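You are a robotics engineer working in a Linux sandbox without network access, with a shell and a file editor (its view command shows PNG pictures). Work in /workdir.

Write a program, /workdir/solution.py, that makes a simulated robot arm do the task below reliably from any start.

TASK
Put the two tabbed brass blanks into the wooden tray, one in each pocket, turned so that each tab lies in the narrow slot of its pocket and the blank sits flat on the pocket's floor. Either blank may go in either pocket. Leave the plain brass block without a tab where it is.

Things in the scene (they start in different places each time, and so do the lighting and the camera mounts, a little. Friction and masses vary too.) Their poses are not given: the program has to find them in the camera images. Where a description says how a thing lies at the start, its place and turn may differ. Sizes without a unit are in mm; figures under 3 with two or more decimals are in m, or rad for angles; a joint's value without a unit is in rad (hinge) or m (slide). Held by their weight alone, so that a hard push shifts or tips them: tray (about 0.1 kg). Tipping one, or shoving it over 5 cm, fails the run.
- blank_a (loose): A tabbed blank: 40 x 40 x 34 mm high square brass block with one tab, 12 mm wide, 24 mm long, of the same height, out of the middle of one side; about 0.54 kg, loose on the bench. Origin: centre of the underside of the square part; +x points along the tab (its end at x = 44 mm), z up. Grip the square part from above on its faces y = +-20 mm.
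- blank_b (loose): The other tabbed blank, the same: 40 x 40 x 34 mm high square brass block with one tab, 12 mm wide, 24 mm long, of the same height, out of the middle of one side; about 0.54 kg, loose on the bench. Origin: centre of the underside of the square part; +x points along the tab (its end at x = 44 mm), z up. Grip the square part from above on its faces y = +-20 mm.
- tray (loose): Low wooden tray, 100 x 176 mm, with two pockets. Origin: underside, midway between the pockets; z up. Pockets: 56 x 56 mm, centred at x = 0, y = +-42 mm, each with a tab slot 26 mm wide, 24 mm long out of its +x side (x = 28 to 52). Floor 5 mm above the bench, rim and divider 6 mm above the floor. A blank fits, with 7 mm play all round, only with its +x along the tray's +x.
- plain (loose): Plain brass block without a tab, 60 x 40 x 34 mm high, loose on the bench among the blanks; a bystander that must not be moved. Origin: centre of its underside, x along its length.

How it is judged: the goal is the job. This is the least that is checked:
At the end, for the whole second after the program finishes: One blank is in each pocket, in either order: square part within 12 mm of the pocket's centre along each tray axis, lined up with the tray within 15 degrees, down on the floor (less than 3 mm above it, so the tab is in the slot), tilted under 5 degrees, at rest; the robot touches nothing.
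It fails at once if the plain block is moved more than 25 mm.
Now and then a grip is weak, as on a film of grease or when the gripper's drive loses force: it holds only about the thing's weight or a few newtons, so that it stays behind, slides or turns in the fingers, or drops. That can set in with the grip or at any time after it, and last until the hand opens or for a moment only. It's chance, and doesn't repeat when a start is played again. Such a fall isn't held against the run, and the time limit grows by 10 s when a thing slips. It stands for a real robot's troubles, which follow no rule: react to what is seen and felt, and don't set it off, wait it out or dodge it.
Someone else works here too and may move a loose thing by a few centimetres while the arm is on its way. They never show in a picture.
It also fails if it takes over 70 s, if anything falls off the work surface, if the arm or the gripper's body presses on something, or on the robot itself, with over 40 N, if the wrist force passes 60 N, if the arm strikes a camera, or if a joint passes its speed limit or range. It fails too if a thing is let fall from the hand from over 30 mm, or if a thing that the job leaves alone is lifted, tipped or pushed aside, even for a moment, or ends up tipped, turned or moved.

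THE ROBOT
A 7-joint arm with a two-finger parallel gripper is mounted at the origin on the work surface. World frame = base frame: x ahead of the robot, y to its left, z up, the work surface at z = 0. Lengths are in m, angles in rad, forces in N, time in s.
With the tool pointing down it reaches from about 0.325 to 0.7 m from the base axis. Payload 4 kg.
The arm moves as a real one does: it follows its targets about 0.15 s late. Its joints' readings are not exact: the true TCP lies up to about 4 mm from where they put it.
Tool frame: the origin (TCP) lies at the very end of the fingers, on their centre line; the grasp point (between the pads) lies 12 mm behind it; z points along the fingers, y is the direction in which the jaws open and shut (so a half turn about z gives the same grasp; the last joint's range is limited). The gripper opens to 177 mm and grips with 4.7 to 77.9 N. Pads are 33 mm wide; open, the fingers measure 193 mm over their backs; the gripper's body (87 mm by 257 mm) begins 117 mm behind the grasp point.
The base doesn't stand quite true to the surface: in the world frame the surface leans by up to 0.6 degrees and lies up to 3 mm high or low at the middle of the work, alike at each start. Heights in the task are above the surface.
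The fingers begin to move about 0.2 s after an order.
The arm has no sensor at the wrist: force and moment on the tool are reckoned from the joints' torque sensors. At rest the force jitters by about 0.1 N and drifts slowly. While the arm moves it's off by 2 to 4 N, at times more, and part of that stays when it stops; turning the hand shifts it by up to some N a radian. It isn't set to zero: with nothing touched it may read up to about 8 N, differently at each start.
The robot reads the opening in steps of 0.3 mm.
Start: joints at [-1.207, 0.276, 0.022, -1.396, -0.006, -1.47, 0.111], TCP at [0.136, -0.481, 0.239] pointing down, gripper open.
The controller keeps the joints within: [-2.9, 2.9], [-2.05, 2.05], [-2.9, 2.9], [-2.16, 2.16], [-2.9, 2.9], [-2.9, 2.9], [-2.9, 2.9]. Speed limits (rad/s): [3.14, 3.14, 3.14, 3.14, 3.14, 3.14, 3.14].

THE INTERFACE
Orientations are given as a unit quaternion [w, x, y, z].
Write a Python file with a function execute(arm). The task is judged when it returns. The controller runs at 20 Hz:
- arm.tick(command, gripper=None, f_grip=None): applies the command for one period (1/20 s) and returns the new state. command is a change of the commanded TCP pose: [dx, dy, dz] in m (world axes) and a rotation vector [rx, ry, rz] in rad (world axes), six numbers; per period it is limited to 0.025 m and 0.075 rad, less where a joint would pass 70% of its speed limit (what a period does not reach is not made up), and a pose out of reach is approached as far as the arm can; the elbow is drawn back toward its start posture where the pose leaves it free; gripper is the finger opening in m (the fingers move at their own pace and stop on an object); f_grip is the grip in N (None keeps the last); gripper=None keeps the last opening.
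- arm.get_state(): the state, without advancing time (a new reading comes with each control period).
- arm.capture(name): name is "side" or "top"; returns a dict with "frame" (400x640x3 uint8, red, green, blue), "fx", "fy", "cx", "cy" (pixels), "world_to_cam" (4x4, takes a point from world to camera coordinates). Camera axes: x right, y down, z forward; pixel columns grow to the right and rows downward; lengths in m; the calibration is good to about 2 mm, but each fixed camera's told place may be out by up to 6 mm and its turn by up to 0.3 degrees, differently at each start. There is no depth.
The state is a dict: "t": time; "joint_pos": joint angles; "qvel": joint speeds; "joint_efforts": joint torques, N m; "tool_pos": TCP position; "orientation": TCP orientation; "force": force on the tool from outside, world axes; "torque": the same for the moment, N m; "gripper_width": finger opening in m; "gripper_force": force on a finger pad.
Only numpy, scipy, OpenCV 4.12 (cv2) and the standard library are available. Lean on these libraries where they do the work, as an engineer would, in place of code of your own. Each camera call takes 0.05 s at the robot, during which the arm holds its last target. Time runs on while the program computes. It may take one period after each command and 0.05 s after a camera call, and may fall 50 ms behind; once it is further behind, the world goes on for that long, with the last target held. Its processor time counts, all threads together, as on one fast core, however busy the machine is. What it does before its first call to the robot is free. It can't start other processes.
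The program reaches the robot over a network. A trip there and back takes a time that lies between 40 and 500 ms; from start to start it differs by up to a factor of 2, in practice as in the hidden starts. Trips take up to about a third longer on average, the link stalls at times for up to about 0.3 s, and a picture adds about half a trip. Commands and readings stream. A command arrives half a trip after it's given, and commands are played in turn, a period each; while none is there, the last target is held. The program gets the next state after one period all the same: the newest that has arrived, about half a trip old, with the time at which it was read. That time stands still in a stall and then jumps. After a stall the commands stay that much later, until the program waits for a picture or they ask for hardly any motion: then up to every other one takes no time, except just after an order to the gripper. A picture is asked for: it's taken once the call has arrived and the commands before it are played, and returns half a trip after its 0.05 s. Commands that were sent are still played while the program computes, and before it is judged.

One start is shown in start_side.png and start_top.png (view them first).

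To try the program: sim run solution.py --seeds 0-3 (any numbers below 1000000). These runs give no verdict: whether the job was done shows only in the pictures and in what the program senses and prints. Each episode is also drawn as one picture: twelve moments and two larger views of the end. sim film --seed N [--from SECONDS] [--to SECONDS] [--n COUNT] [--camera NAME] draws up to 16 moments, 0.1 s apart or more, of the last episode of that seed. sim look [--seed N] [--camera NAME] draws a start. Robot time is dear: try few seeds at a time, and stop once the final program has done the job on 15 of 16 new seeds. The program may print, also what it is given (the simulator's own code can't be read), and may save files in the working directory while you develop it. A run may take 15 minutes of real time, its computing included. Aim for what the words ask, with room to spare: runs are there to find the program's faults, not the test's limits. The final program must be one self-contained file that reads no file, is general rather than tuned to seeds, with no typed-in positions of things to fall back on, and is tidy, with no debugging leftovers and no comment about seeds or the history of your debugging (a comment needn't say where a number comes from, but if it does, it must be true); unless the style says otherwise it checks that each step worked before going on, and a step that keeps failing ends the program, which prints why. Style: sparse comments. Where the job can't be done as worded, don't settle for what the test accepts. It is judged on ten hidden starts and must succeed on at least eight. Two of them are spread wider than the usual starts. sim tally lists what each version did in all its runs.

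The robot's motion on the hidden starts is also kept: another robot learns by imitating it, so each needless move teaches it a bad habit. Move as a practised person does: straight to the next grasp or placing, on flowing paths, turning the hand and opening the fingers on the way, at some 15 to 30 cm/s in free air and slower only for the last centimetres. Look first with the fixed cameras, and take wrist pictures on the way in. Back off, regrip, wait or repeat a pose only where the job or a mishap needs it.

View /workdir/start_side.png

View /workdir/start_top.png

```bash
cd /workdir; ls -la; sim --help; sim run --help; sim look --help; sim film --help; nproc; python3 -V
```

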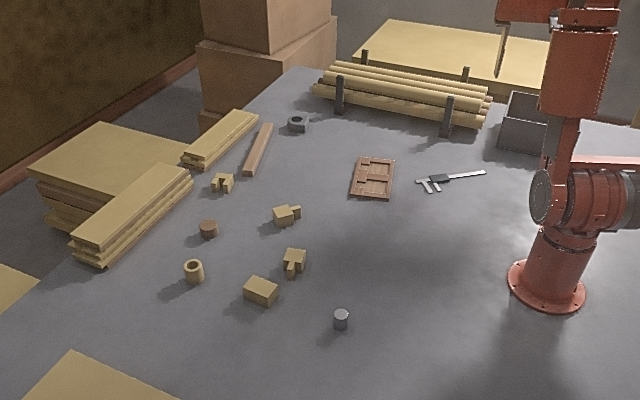

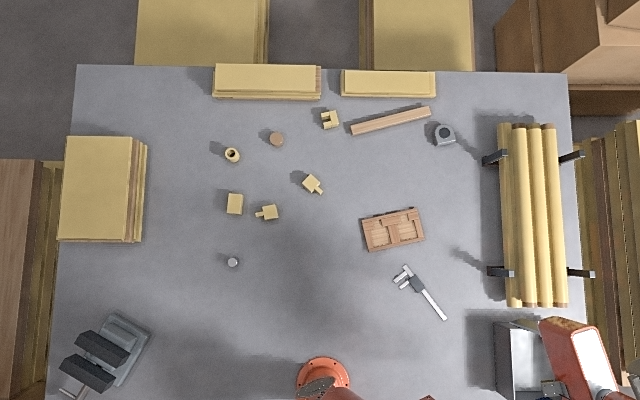

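```text
total 728
drwxr-xr-x  3 agent agent   4096 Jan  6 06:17 .
drwxr-xr-x 23 root  root    4096 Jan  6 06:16 ..
drwxr-xr-x  2 agent agent   4096 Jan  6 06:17 pics
-rw-r--r--  1 agent agent 369761 Jan  1  1970 start_side.png
-rw-r--r--  1 agent agent 359238 Jan  1  1970 start_top.png
usage: sim [-h] {run,look,film,tally} ...

positional arguments:
  {run,look,film,tally}

options:
  -h, --help            show this help message and exit
usage: sim run [-h] [--seeds SEEDS] [--film] program

positional arguments:
  program

options:
  -h, --help     show this help message and exit
  --seeds SEEDS
  --film
usage: sim look [-h] [--seed SEED] [--camera CAMERA]

options:
  -h, --help       show this help message and exit
  --seed SEED
  --camera CAMERA
usage: sim film [-h] [--seed SEED] [--from START] [--to STOP] [--n N]
                [--camera CAMERA]

options:
  -h, --help       show this help message and exit
  --seed SEED
  --from START
  --to STOP
  --n N
  --camera CAMERA
4
Python 3.13.15
```

```bash
cd /workdir; mkdir -p data; cat > grab.py <<'E'
import numpy as np, time, pickle, os, glob
def execute(arm):
    s=arm.get_state(); print(s)
    d={}
    for n in ("top","side"):
        d[n]=arm.capture(n); print(arm.get_state()['t'])
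        print({k:v for k,v in d[n].items() if k!='frame'})
    d['s']=s
    pickle.dump(d,open('/workdir/data/g%d.pkl'%time.time_ns(),'wb'))
E
sim run grab.py --seeds 0-1; ls data pics; sim look --seed 2; sim look --seed 3 --camera top; ls pics
```

```text
seed 0: ran (1.58 s)
  peaks (forces smoothed over 0.04 s; joint_speed as a share of its limit): {'wrist_N': 0.75, 'joint_speed': 0.0}
  printed:
    {'t': 0.0, 'joint_pos': array([-1.20887204,  0.27970725,  0.02598534, -1.40006447, -0.00405843,
           -1.46785485,  0.1128607 ]), 'qvel': array([ 3.12852767e-04,  3.22779378e-03,  6.34486144e-04, -2.66182407e-03,
            1.80002484e-03,  1.69400759e-03,  9.75987462e-05]), 'joint_efforts': array([ -0.97990979, -22.88843435,  -1.87789744,  13.05735581,
            -1.73194888,   0.29109924,   0.11437535]), 'tool_pos': array([ 0.13682218, -0.48009226,  0.23486503]), 'orientation': array([-0.00286535,  0.79719557, -0.6037118 , -0.0017549 ]), 'force': array([ 1.86620493,  1.6295582 , -2.604653  ]), 'torque': array([ 0.27389878, -0.19327061,  0.07423603]), 'gripper_force': 0.0, 'gripper_width': 0.17733000000000002}
    0.1083
    {'fx': 386.11213852341393, 'fy': 386.11213852341393, 'cx': 316.6067453536236, 'cy': 195.4284805925429, 'world_to_cam': array([[-0.00731034, -0.9999581 ,  0.00550897,  0.03133525],
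           [-0.99360756,  0.00664306, -0.11269378,  0.54453724],
           [ 0.11265246, -0.00629758, -0.99361449,  1.1142692 ],
           [ 0.        ,  0.        ,  0.        ,  1.        ]])}
    0.2583
    {'fx': 499.95824644269754, 'fy': 499.95824644269754, 'cx': 310.2280014522503, 'cy': 212.32614937710304, 'world_to_cam': array([[-0.89725793, -0.44093298,  0.02250126,  0.5009881 ],
           [-0.28705026,  0.54388076, -0.78854034,  0.16464446],
           [ 0.33545544, -0.71398307, -0.61457125,  1.01693836],
           [ 0.        ,  0.        ,  0.        ,  1.        ]])}
seed 1: ran (1.65 s)
  peaks (forces smoothed over 0.04 s; joint_speed as a share of its limit): {'wrist_N': 0.75, 'joint_speed': 0.0}
  printed:
    {'t': 0.0, 'joint_pos': array([-1.20886925,  0.27970981,  0.02598144, -1.40006725, -0.00405764,
           -1.46784747,  0.11285518]), 'qvel': array([ 0.00043011,  0.00352559,  0.00216434, -0.00196813,  0.00190068,
            0.00108535,  0.00032733]), 'joint_efforts': array([ 7.93442918e-01, -2.25609540e+01, -4.91573281e-01,  1.15531673e+01,
           -7.59371890e-01, -3.86588948e-01,  1.26517088e-02]), 'tool_pos': array([ 0.13682256, -0.48009359,  0.23486279]), 'orientation': array([-0.00286474,  0.79719692, -0.60371002, -0.00175408]), 'force': array([-0.29808141, -2.94902473, -0.70929751]), 'torque': array([-0.01302349, -0.00278015, -0.01861098]), 'gripper_force': 0.0, 'gripper_width': 0.17733000000000002}
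    0.1333
    {'fx': 386.11213852341393, 'fy': 386.11213852341393, 'cx': 316.6067453536236, 'cy': 195.4284805925429, 'world_to_cam': array([[-2.00443171e-02, -9.99799044e-01,  3.11704560e-04,
             5.29861367e-02],
           [-9.92348739e-01,  1.98569591e-02, -1.21859268e-01,
             5.39394616e-01],
           [ 1.21828590e-01, -2.75190544e-03, -9.92547340e-01,
             1.13220938e+00],
           [ 0.00000000e+00,  0.00000000e+00,  0.00000000e+00,
             1.00000000e+00]])}
    0.3
    {'fx': 499.95824644269754, 'fy': 499.95824644269754, 'cx': 310.2280014522503, 'cy': 212.32614937710304, 'world_to_cam': array([[-0.91008827, -0.41430027, -0.00972793,  0.50990267],
           [-0.2501929 ,  0.56800601, -0.78407442,  0.13791698],
           [ 0.33036777, -0.71114307, -0.62059059,  1.03902634],
           [ 0.        ,  0.        ,  0.        ,  1.        ]])}
2 run
data:
g1799216253059548160.pkl
g1799216253182001653.pkl

pics:
picture: /workdir/pics/look_1.png
picture: /workdir/pics/look_2.png
look_1.png
look_2.png
```

```bash
cd /workdir; sed -i '/print/s/print(.*)$/pass/' grab.py; cat > grab.py <<'E'
import numpy as np, time, pickle
def execute(arm):
    d={n:arm.capture(n) for n in ("top","side")}
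    d['s']=arm.get_state()
    pickle.dump(d,open('/workdir/data/g%d.pkl'%time.time_ns(),'wb'))
E
sim run grab.py --seeds 2-11 | grep -c ran; cat > mont.py <<'E'
import pickle,glob,cv2,numpy as np
D=[pickle.load(open(f,'rb')) for f in sorted(glob.glob('data/g*.pkl'))]
for n in('top','side'):
    ims=[d[n]['frame'][...,::-1] for d in D]
    cv2.imwrite(f'm_{n}.png',np.vstack([np.hstack(ims[i:i+3]) for i in range(0,12,3)]))
E
python3 mont.py
```

View /workdir/m_top.png

View /workdir/m_side.png

```text
10
```

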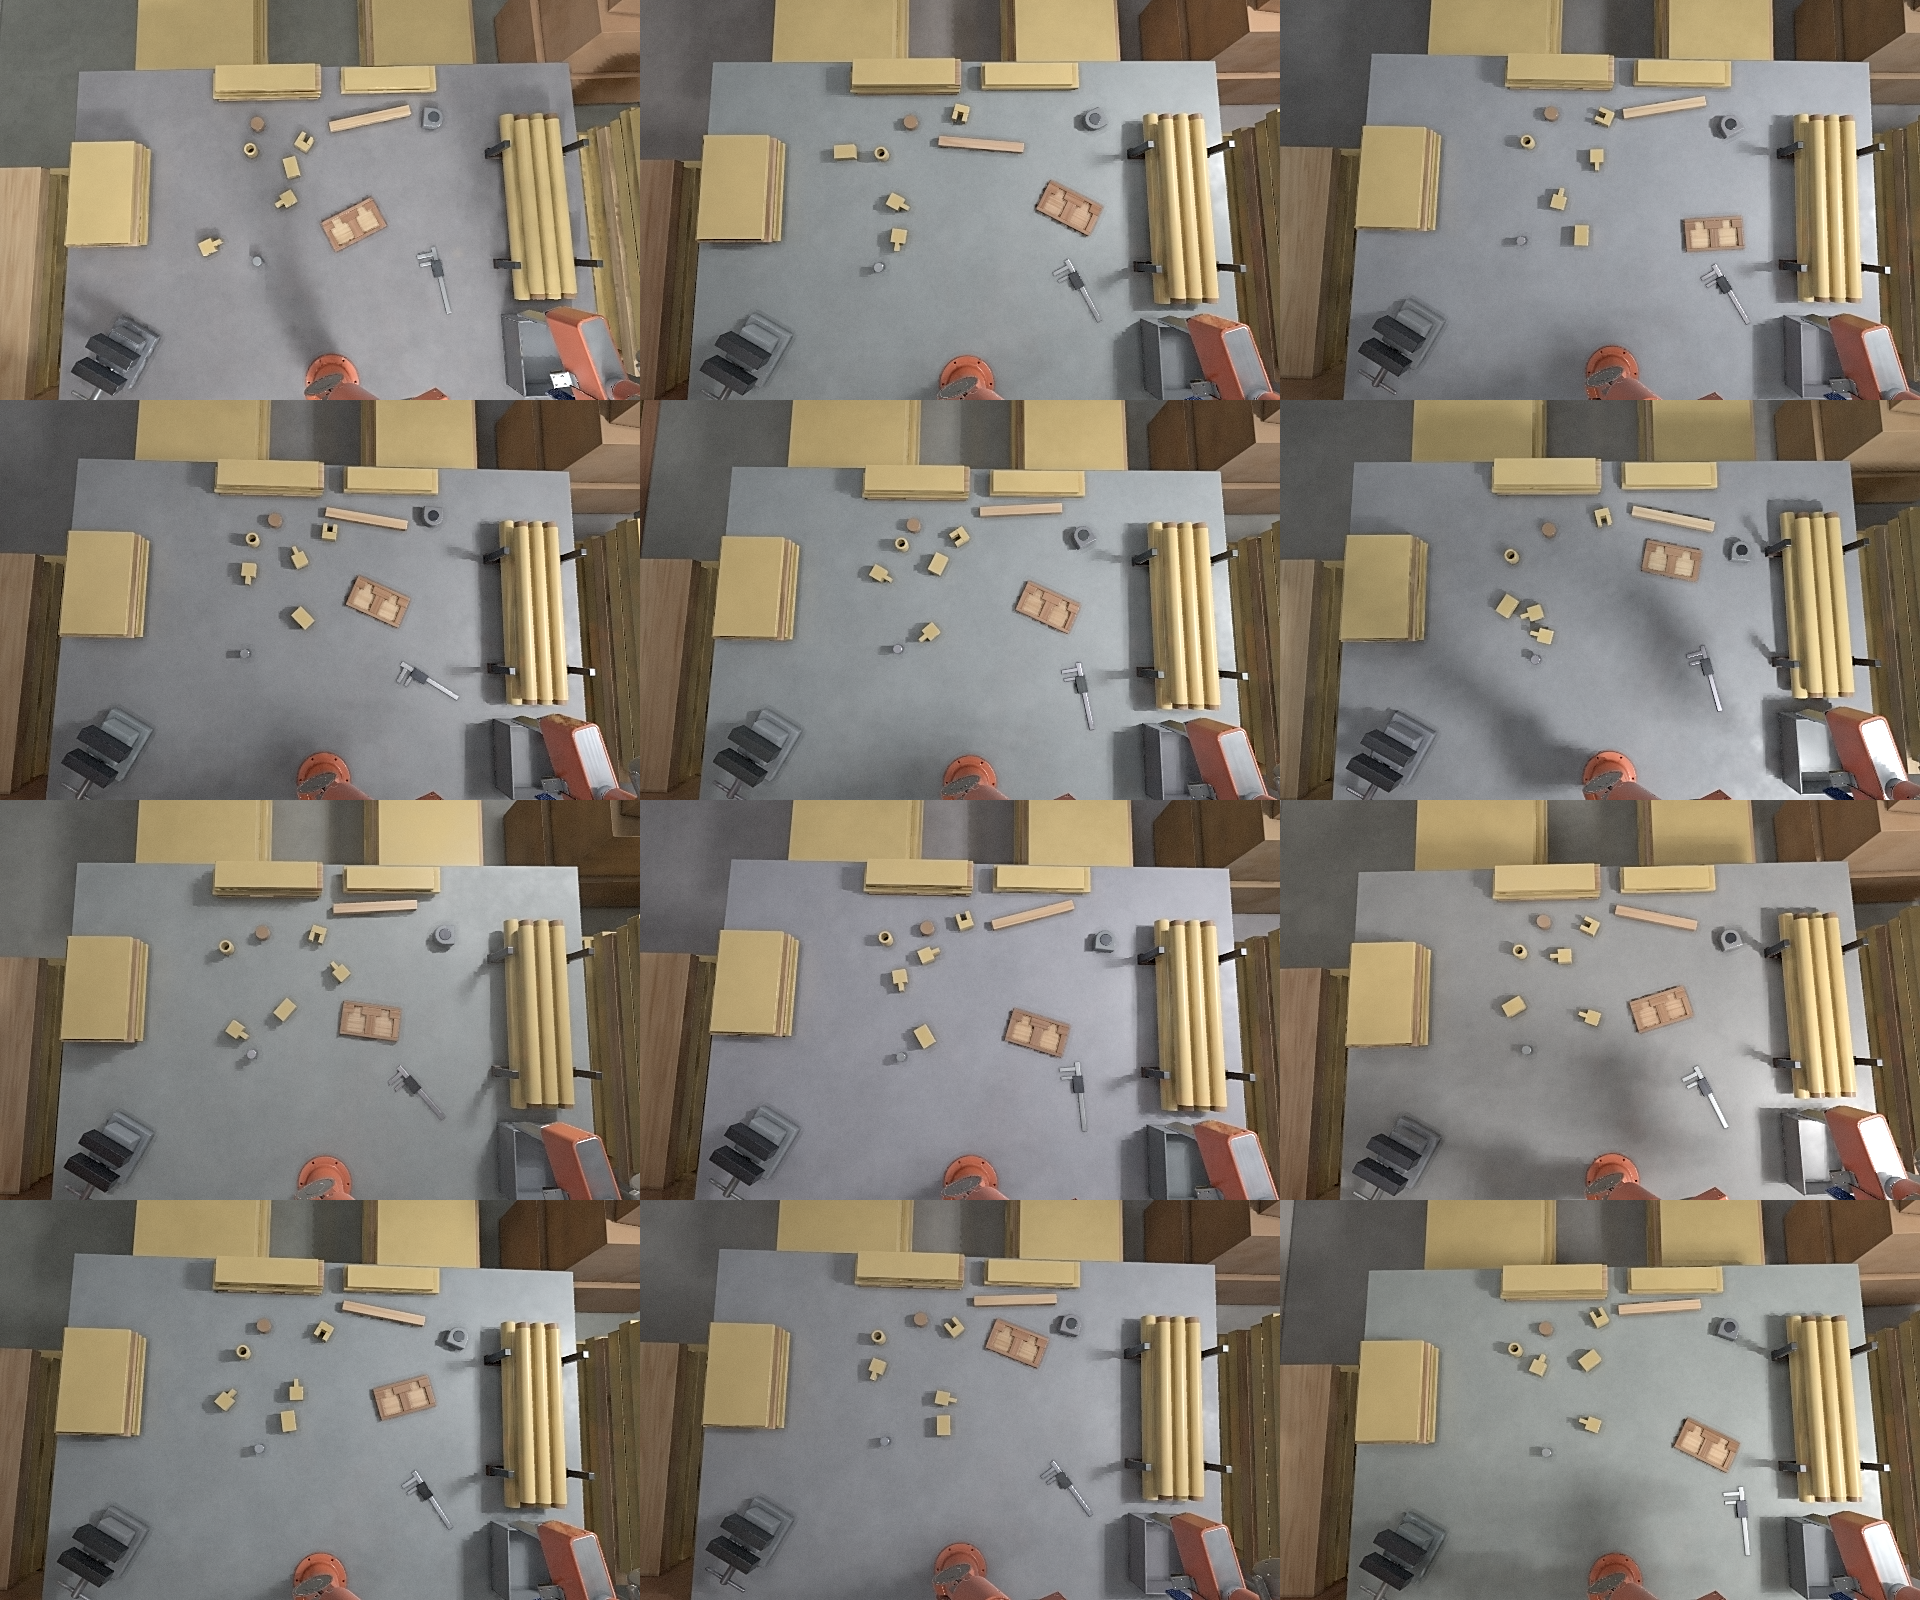

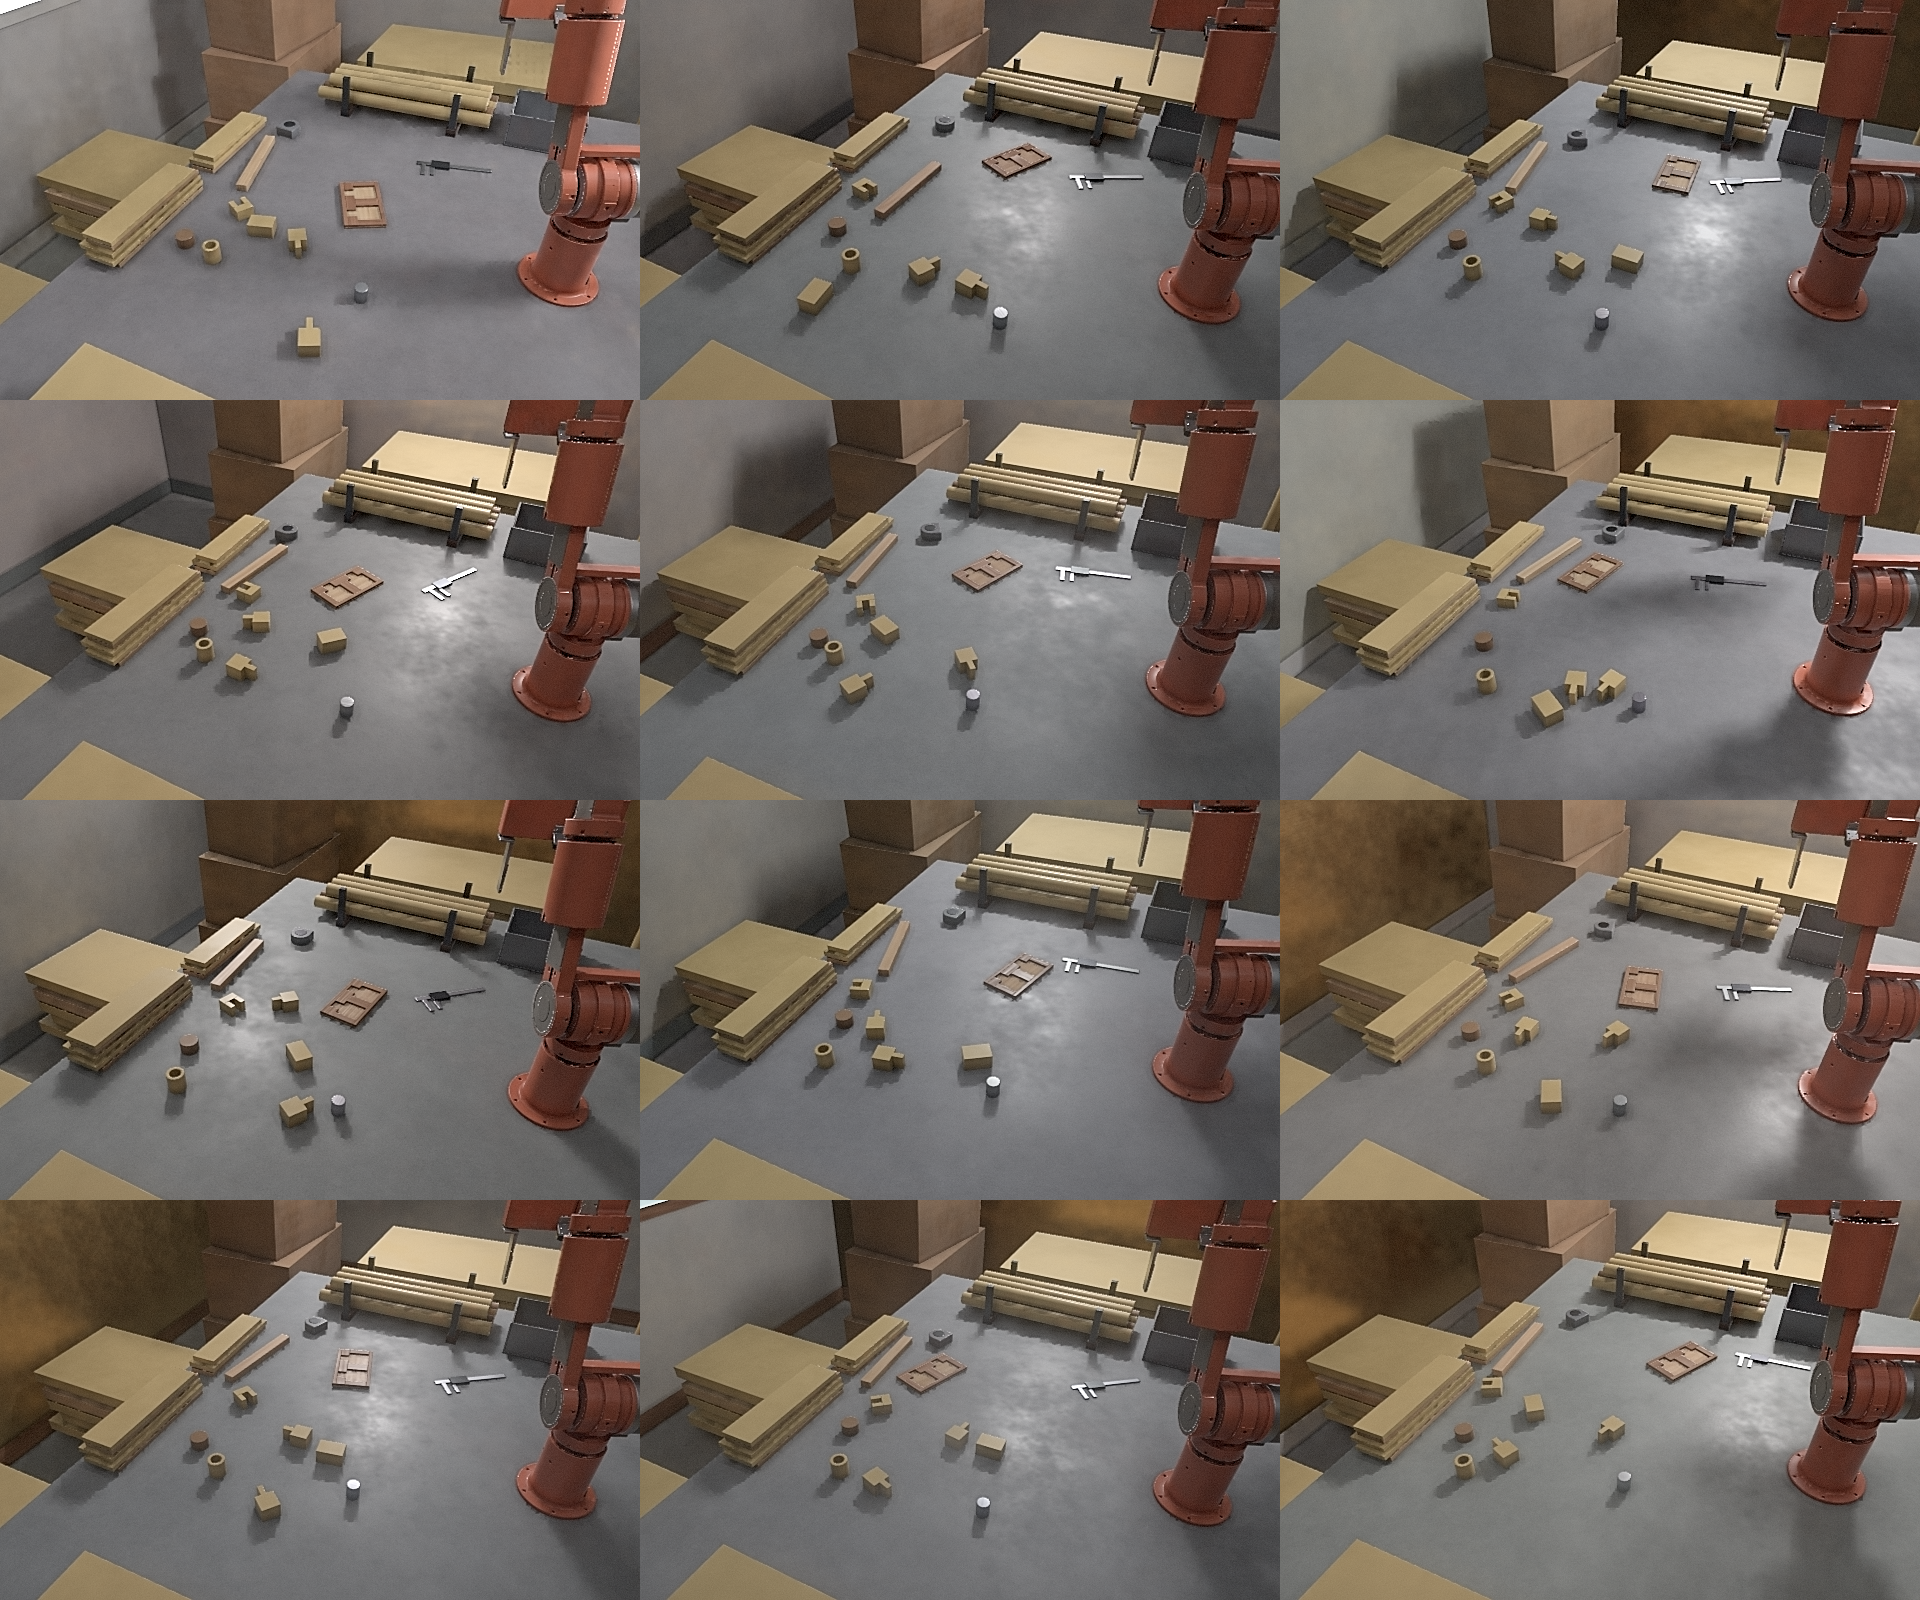

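```bash
cd /workdir; cat > z.py <<'E'
import pickle,glob,cv2,numpy as np
D=[pickle.load(open(f,'rb')) for f in sorted(glob.glob('data/g*.pkl'))]
a=[cv2.resize(D[i]['top']['frame'][100:280,190:470,::-1],None,fx=3.4,fy=3.4,interpolation=cv2.INTER_CUBIC) for i in(0,5)]
b=[cv2.resize(D[i]['side']['frame'][150:330,150:430,::-1],None,fx=3.4,fy=3.4,interpolation=cv2.INTER_CUBIC) for i in(0,5)]
cv2.imwrite('z.png',np.vstack([np.hstack(a),np.hstack(b)]))
for d in D:
  print([np.round(np.linalg.inv(d[n]['world_to_cam'])[:3,3],3) for n in('top','side')],d['s']['t'])
E
python3 z.py
```

View /workdir/z.png

```text
[array([0.398, 0.045, 1.189]), array([0.155, 0.872, 0.758])] 0.0
[array([0.416, 0.035, 1.168]), array([0.156, 0.857, 0.744])] 0.0
[array([0.423, 0.046, 1.196]), array([0.135, 0.881, 0.744])] 0.3
[array([0.41 , 0.062, 1.195]), array([0.152, 0.876, 0.78 ])] 0.3417
[array([0.399, 0.032, 1.193]), array([0.171, 0.845, 0.772])] 0.2333
[array([0.408, 0.057, 1.18 ]), array([0.138, 0.869, 0.763])] 0.4667
[array([0.435, 0.031, 1.183]), array([0.156, 0.858, 0.757])] 0.2583
[array([0.395, 0.036, 1.174]), array([0.137, 0.853, 0.764])] 0.2833
[array([0.409, 0.045, 1.194]), array([0.169, 0.874, 0.766])] 0.3
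[array([0.43 , 0.054, 1.185]), array([0.17 , 0.859, 0.782])] 0.2333
[array([0.435, 0.036, 1.2  ]), array([0.173, 0.876, 0.782])] 0.2417
[array([0.405, 0.037, 1.2  ]), array([0.163, 0.855, 0.786])] 0.2333
```

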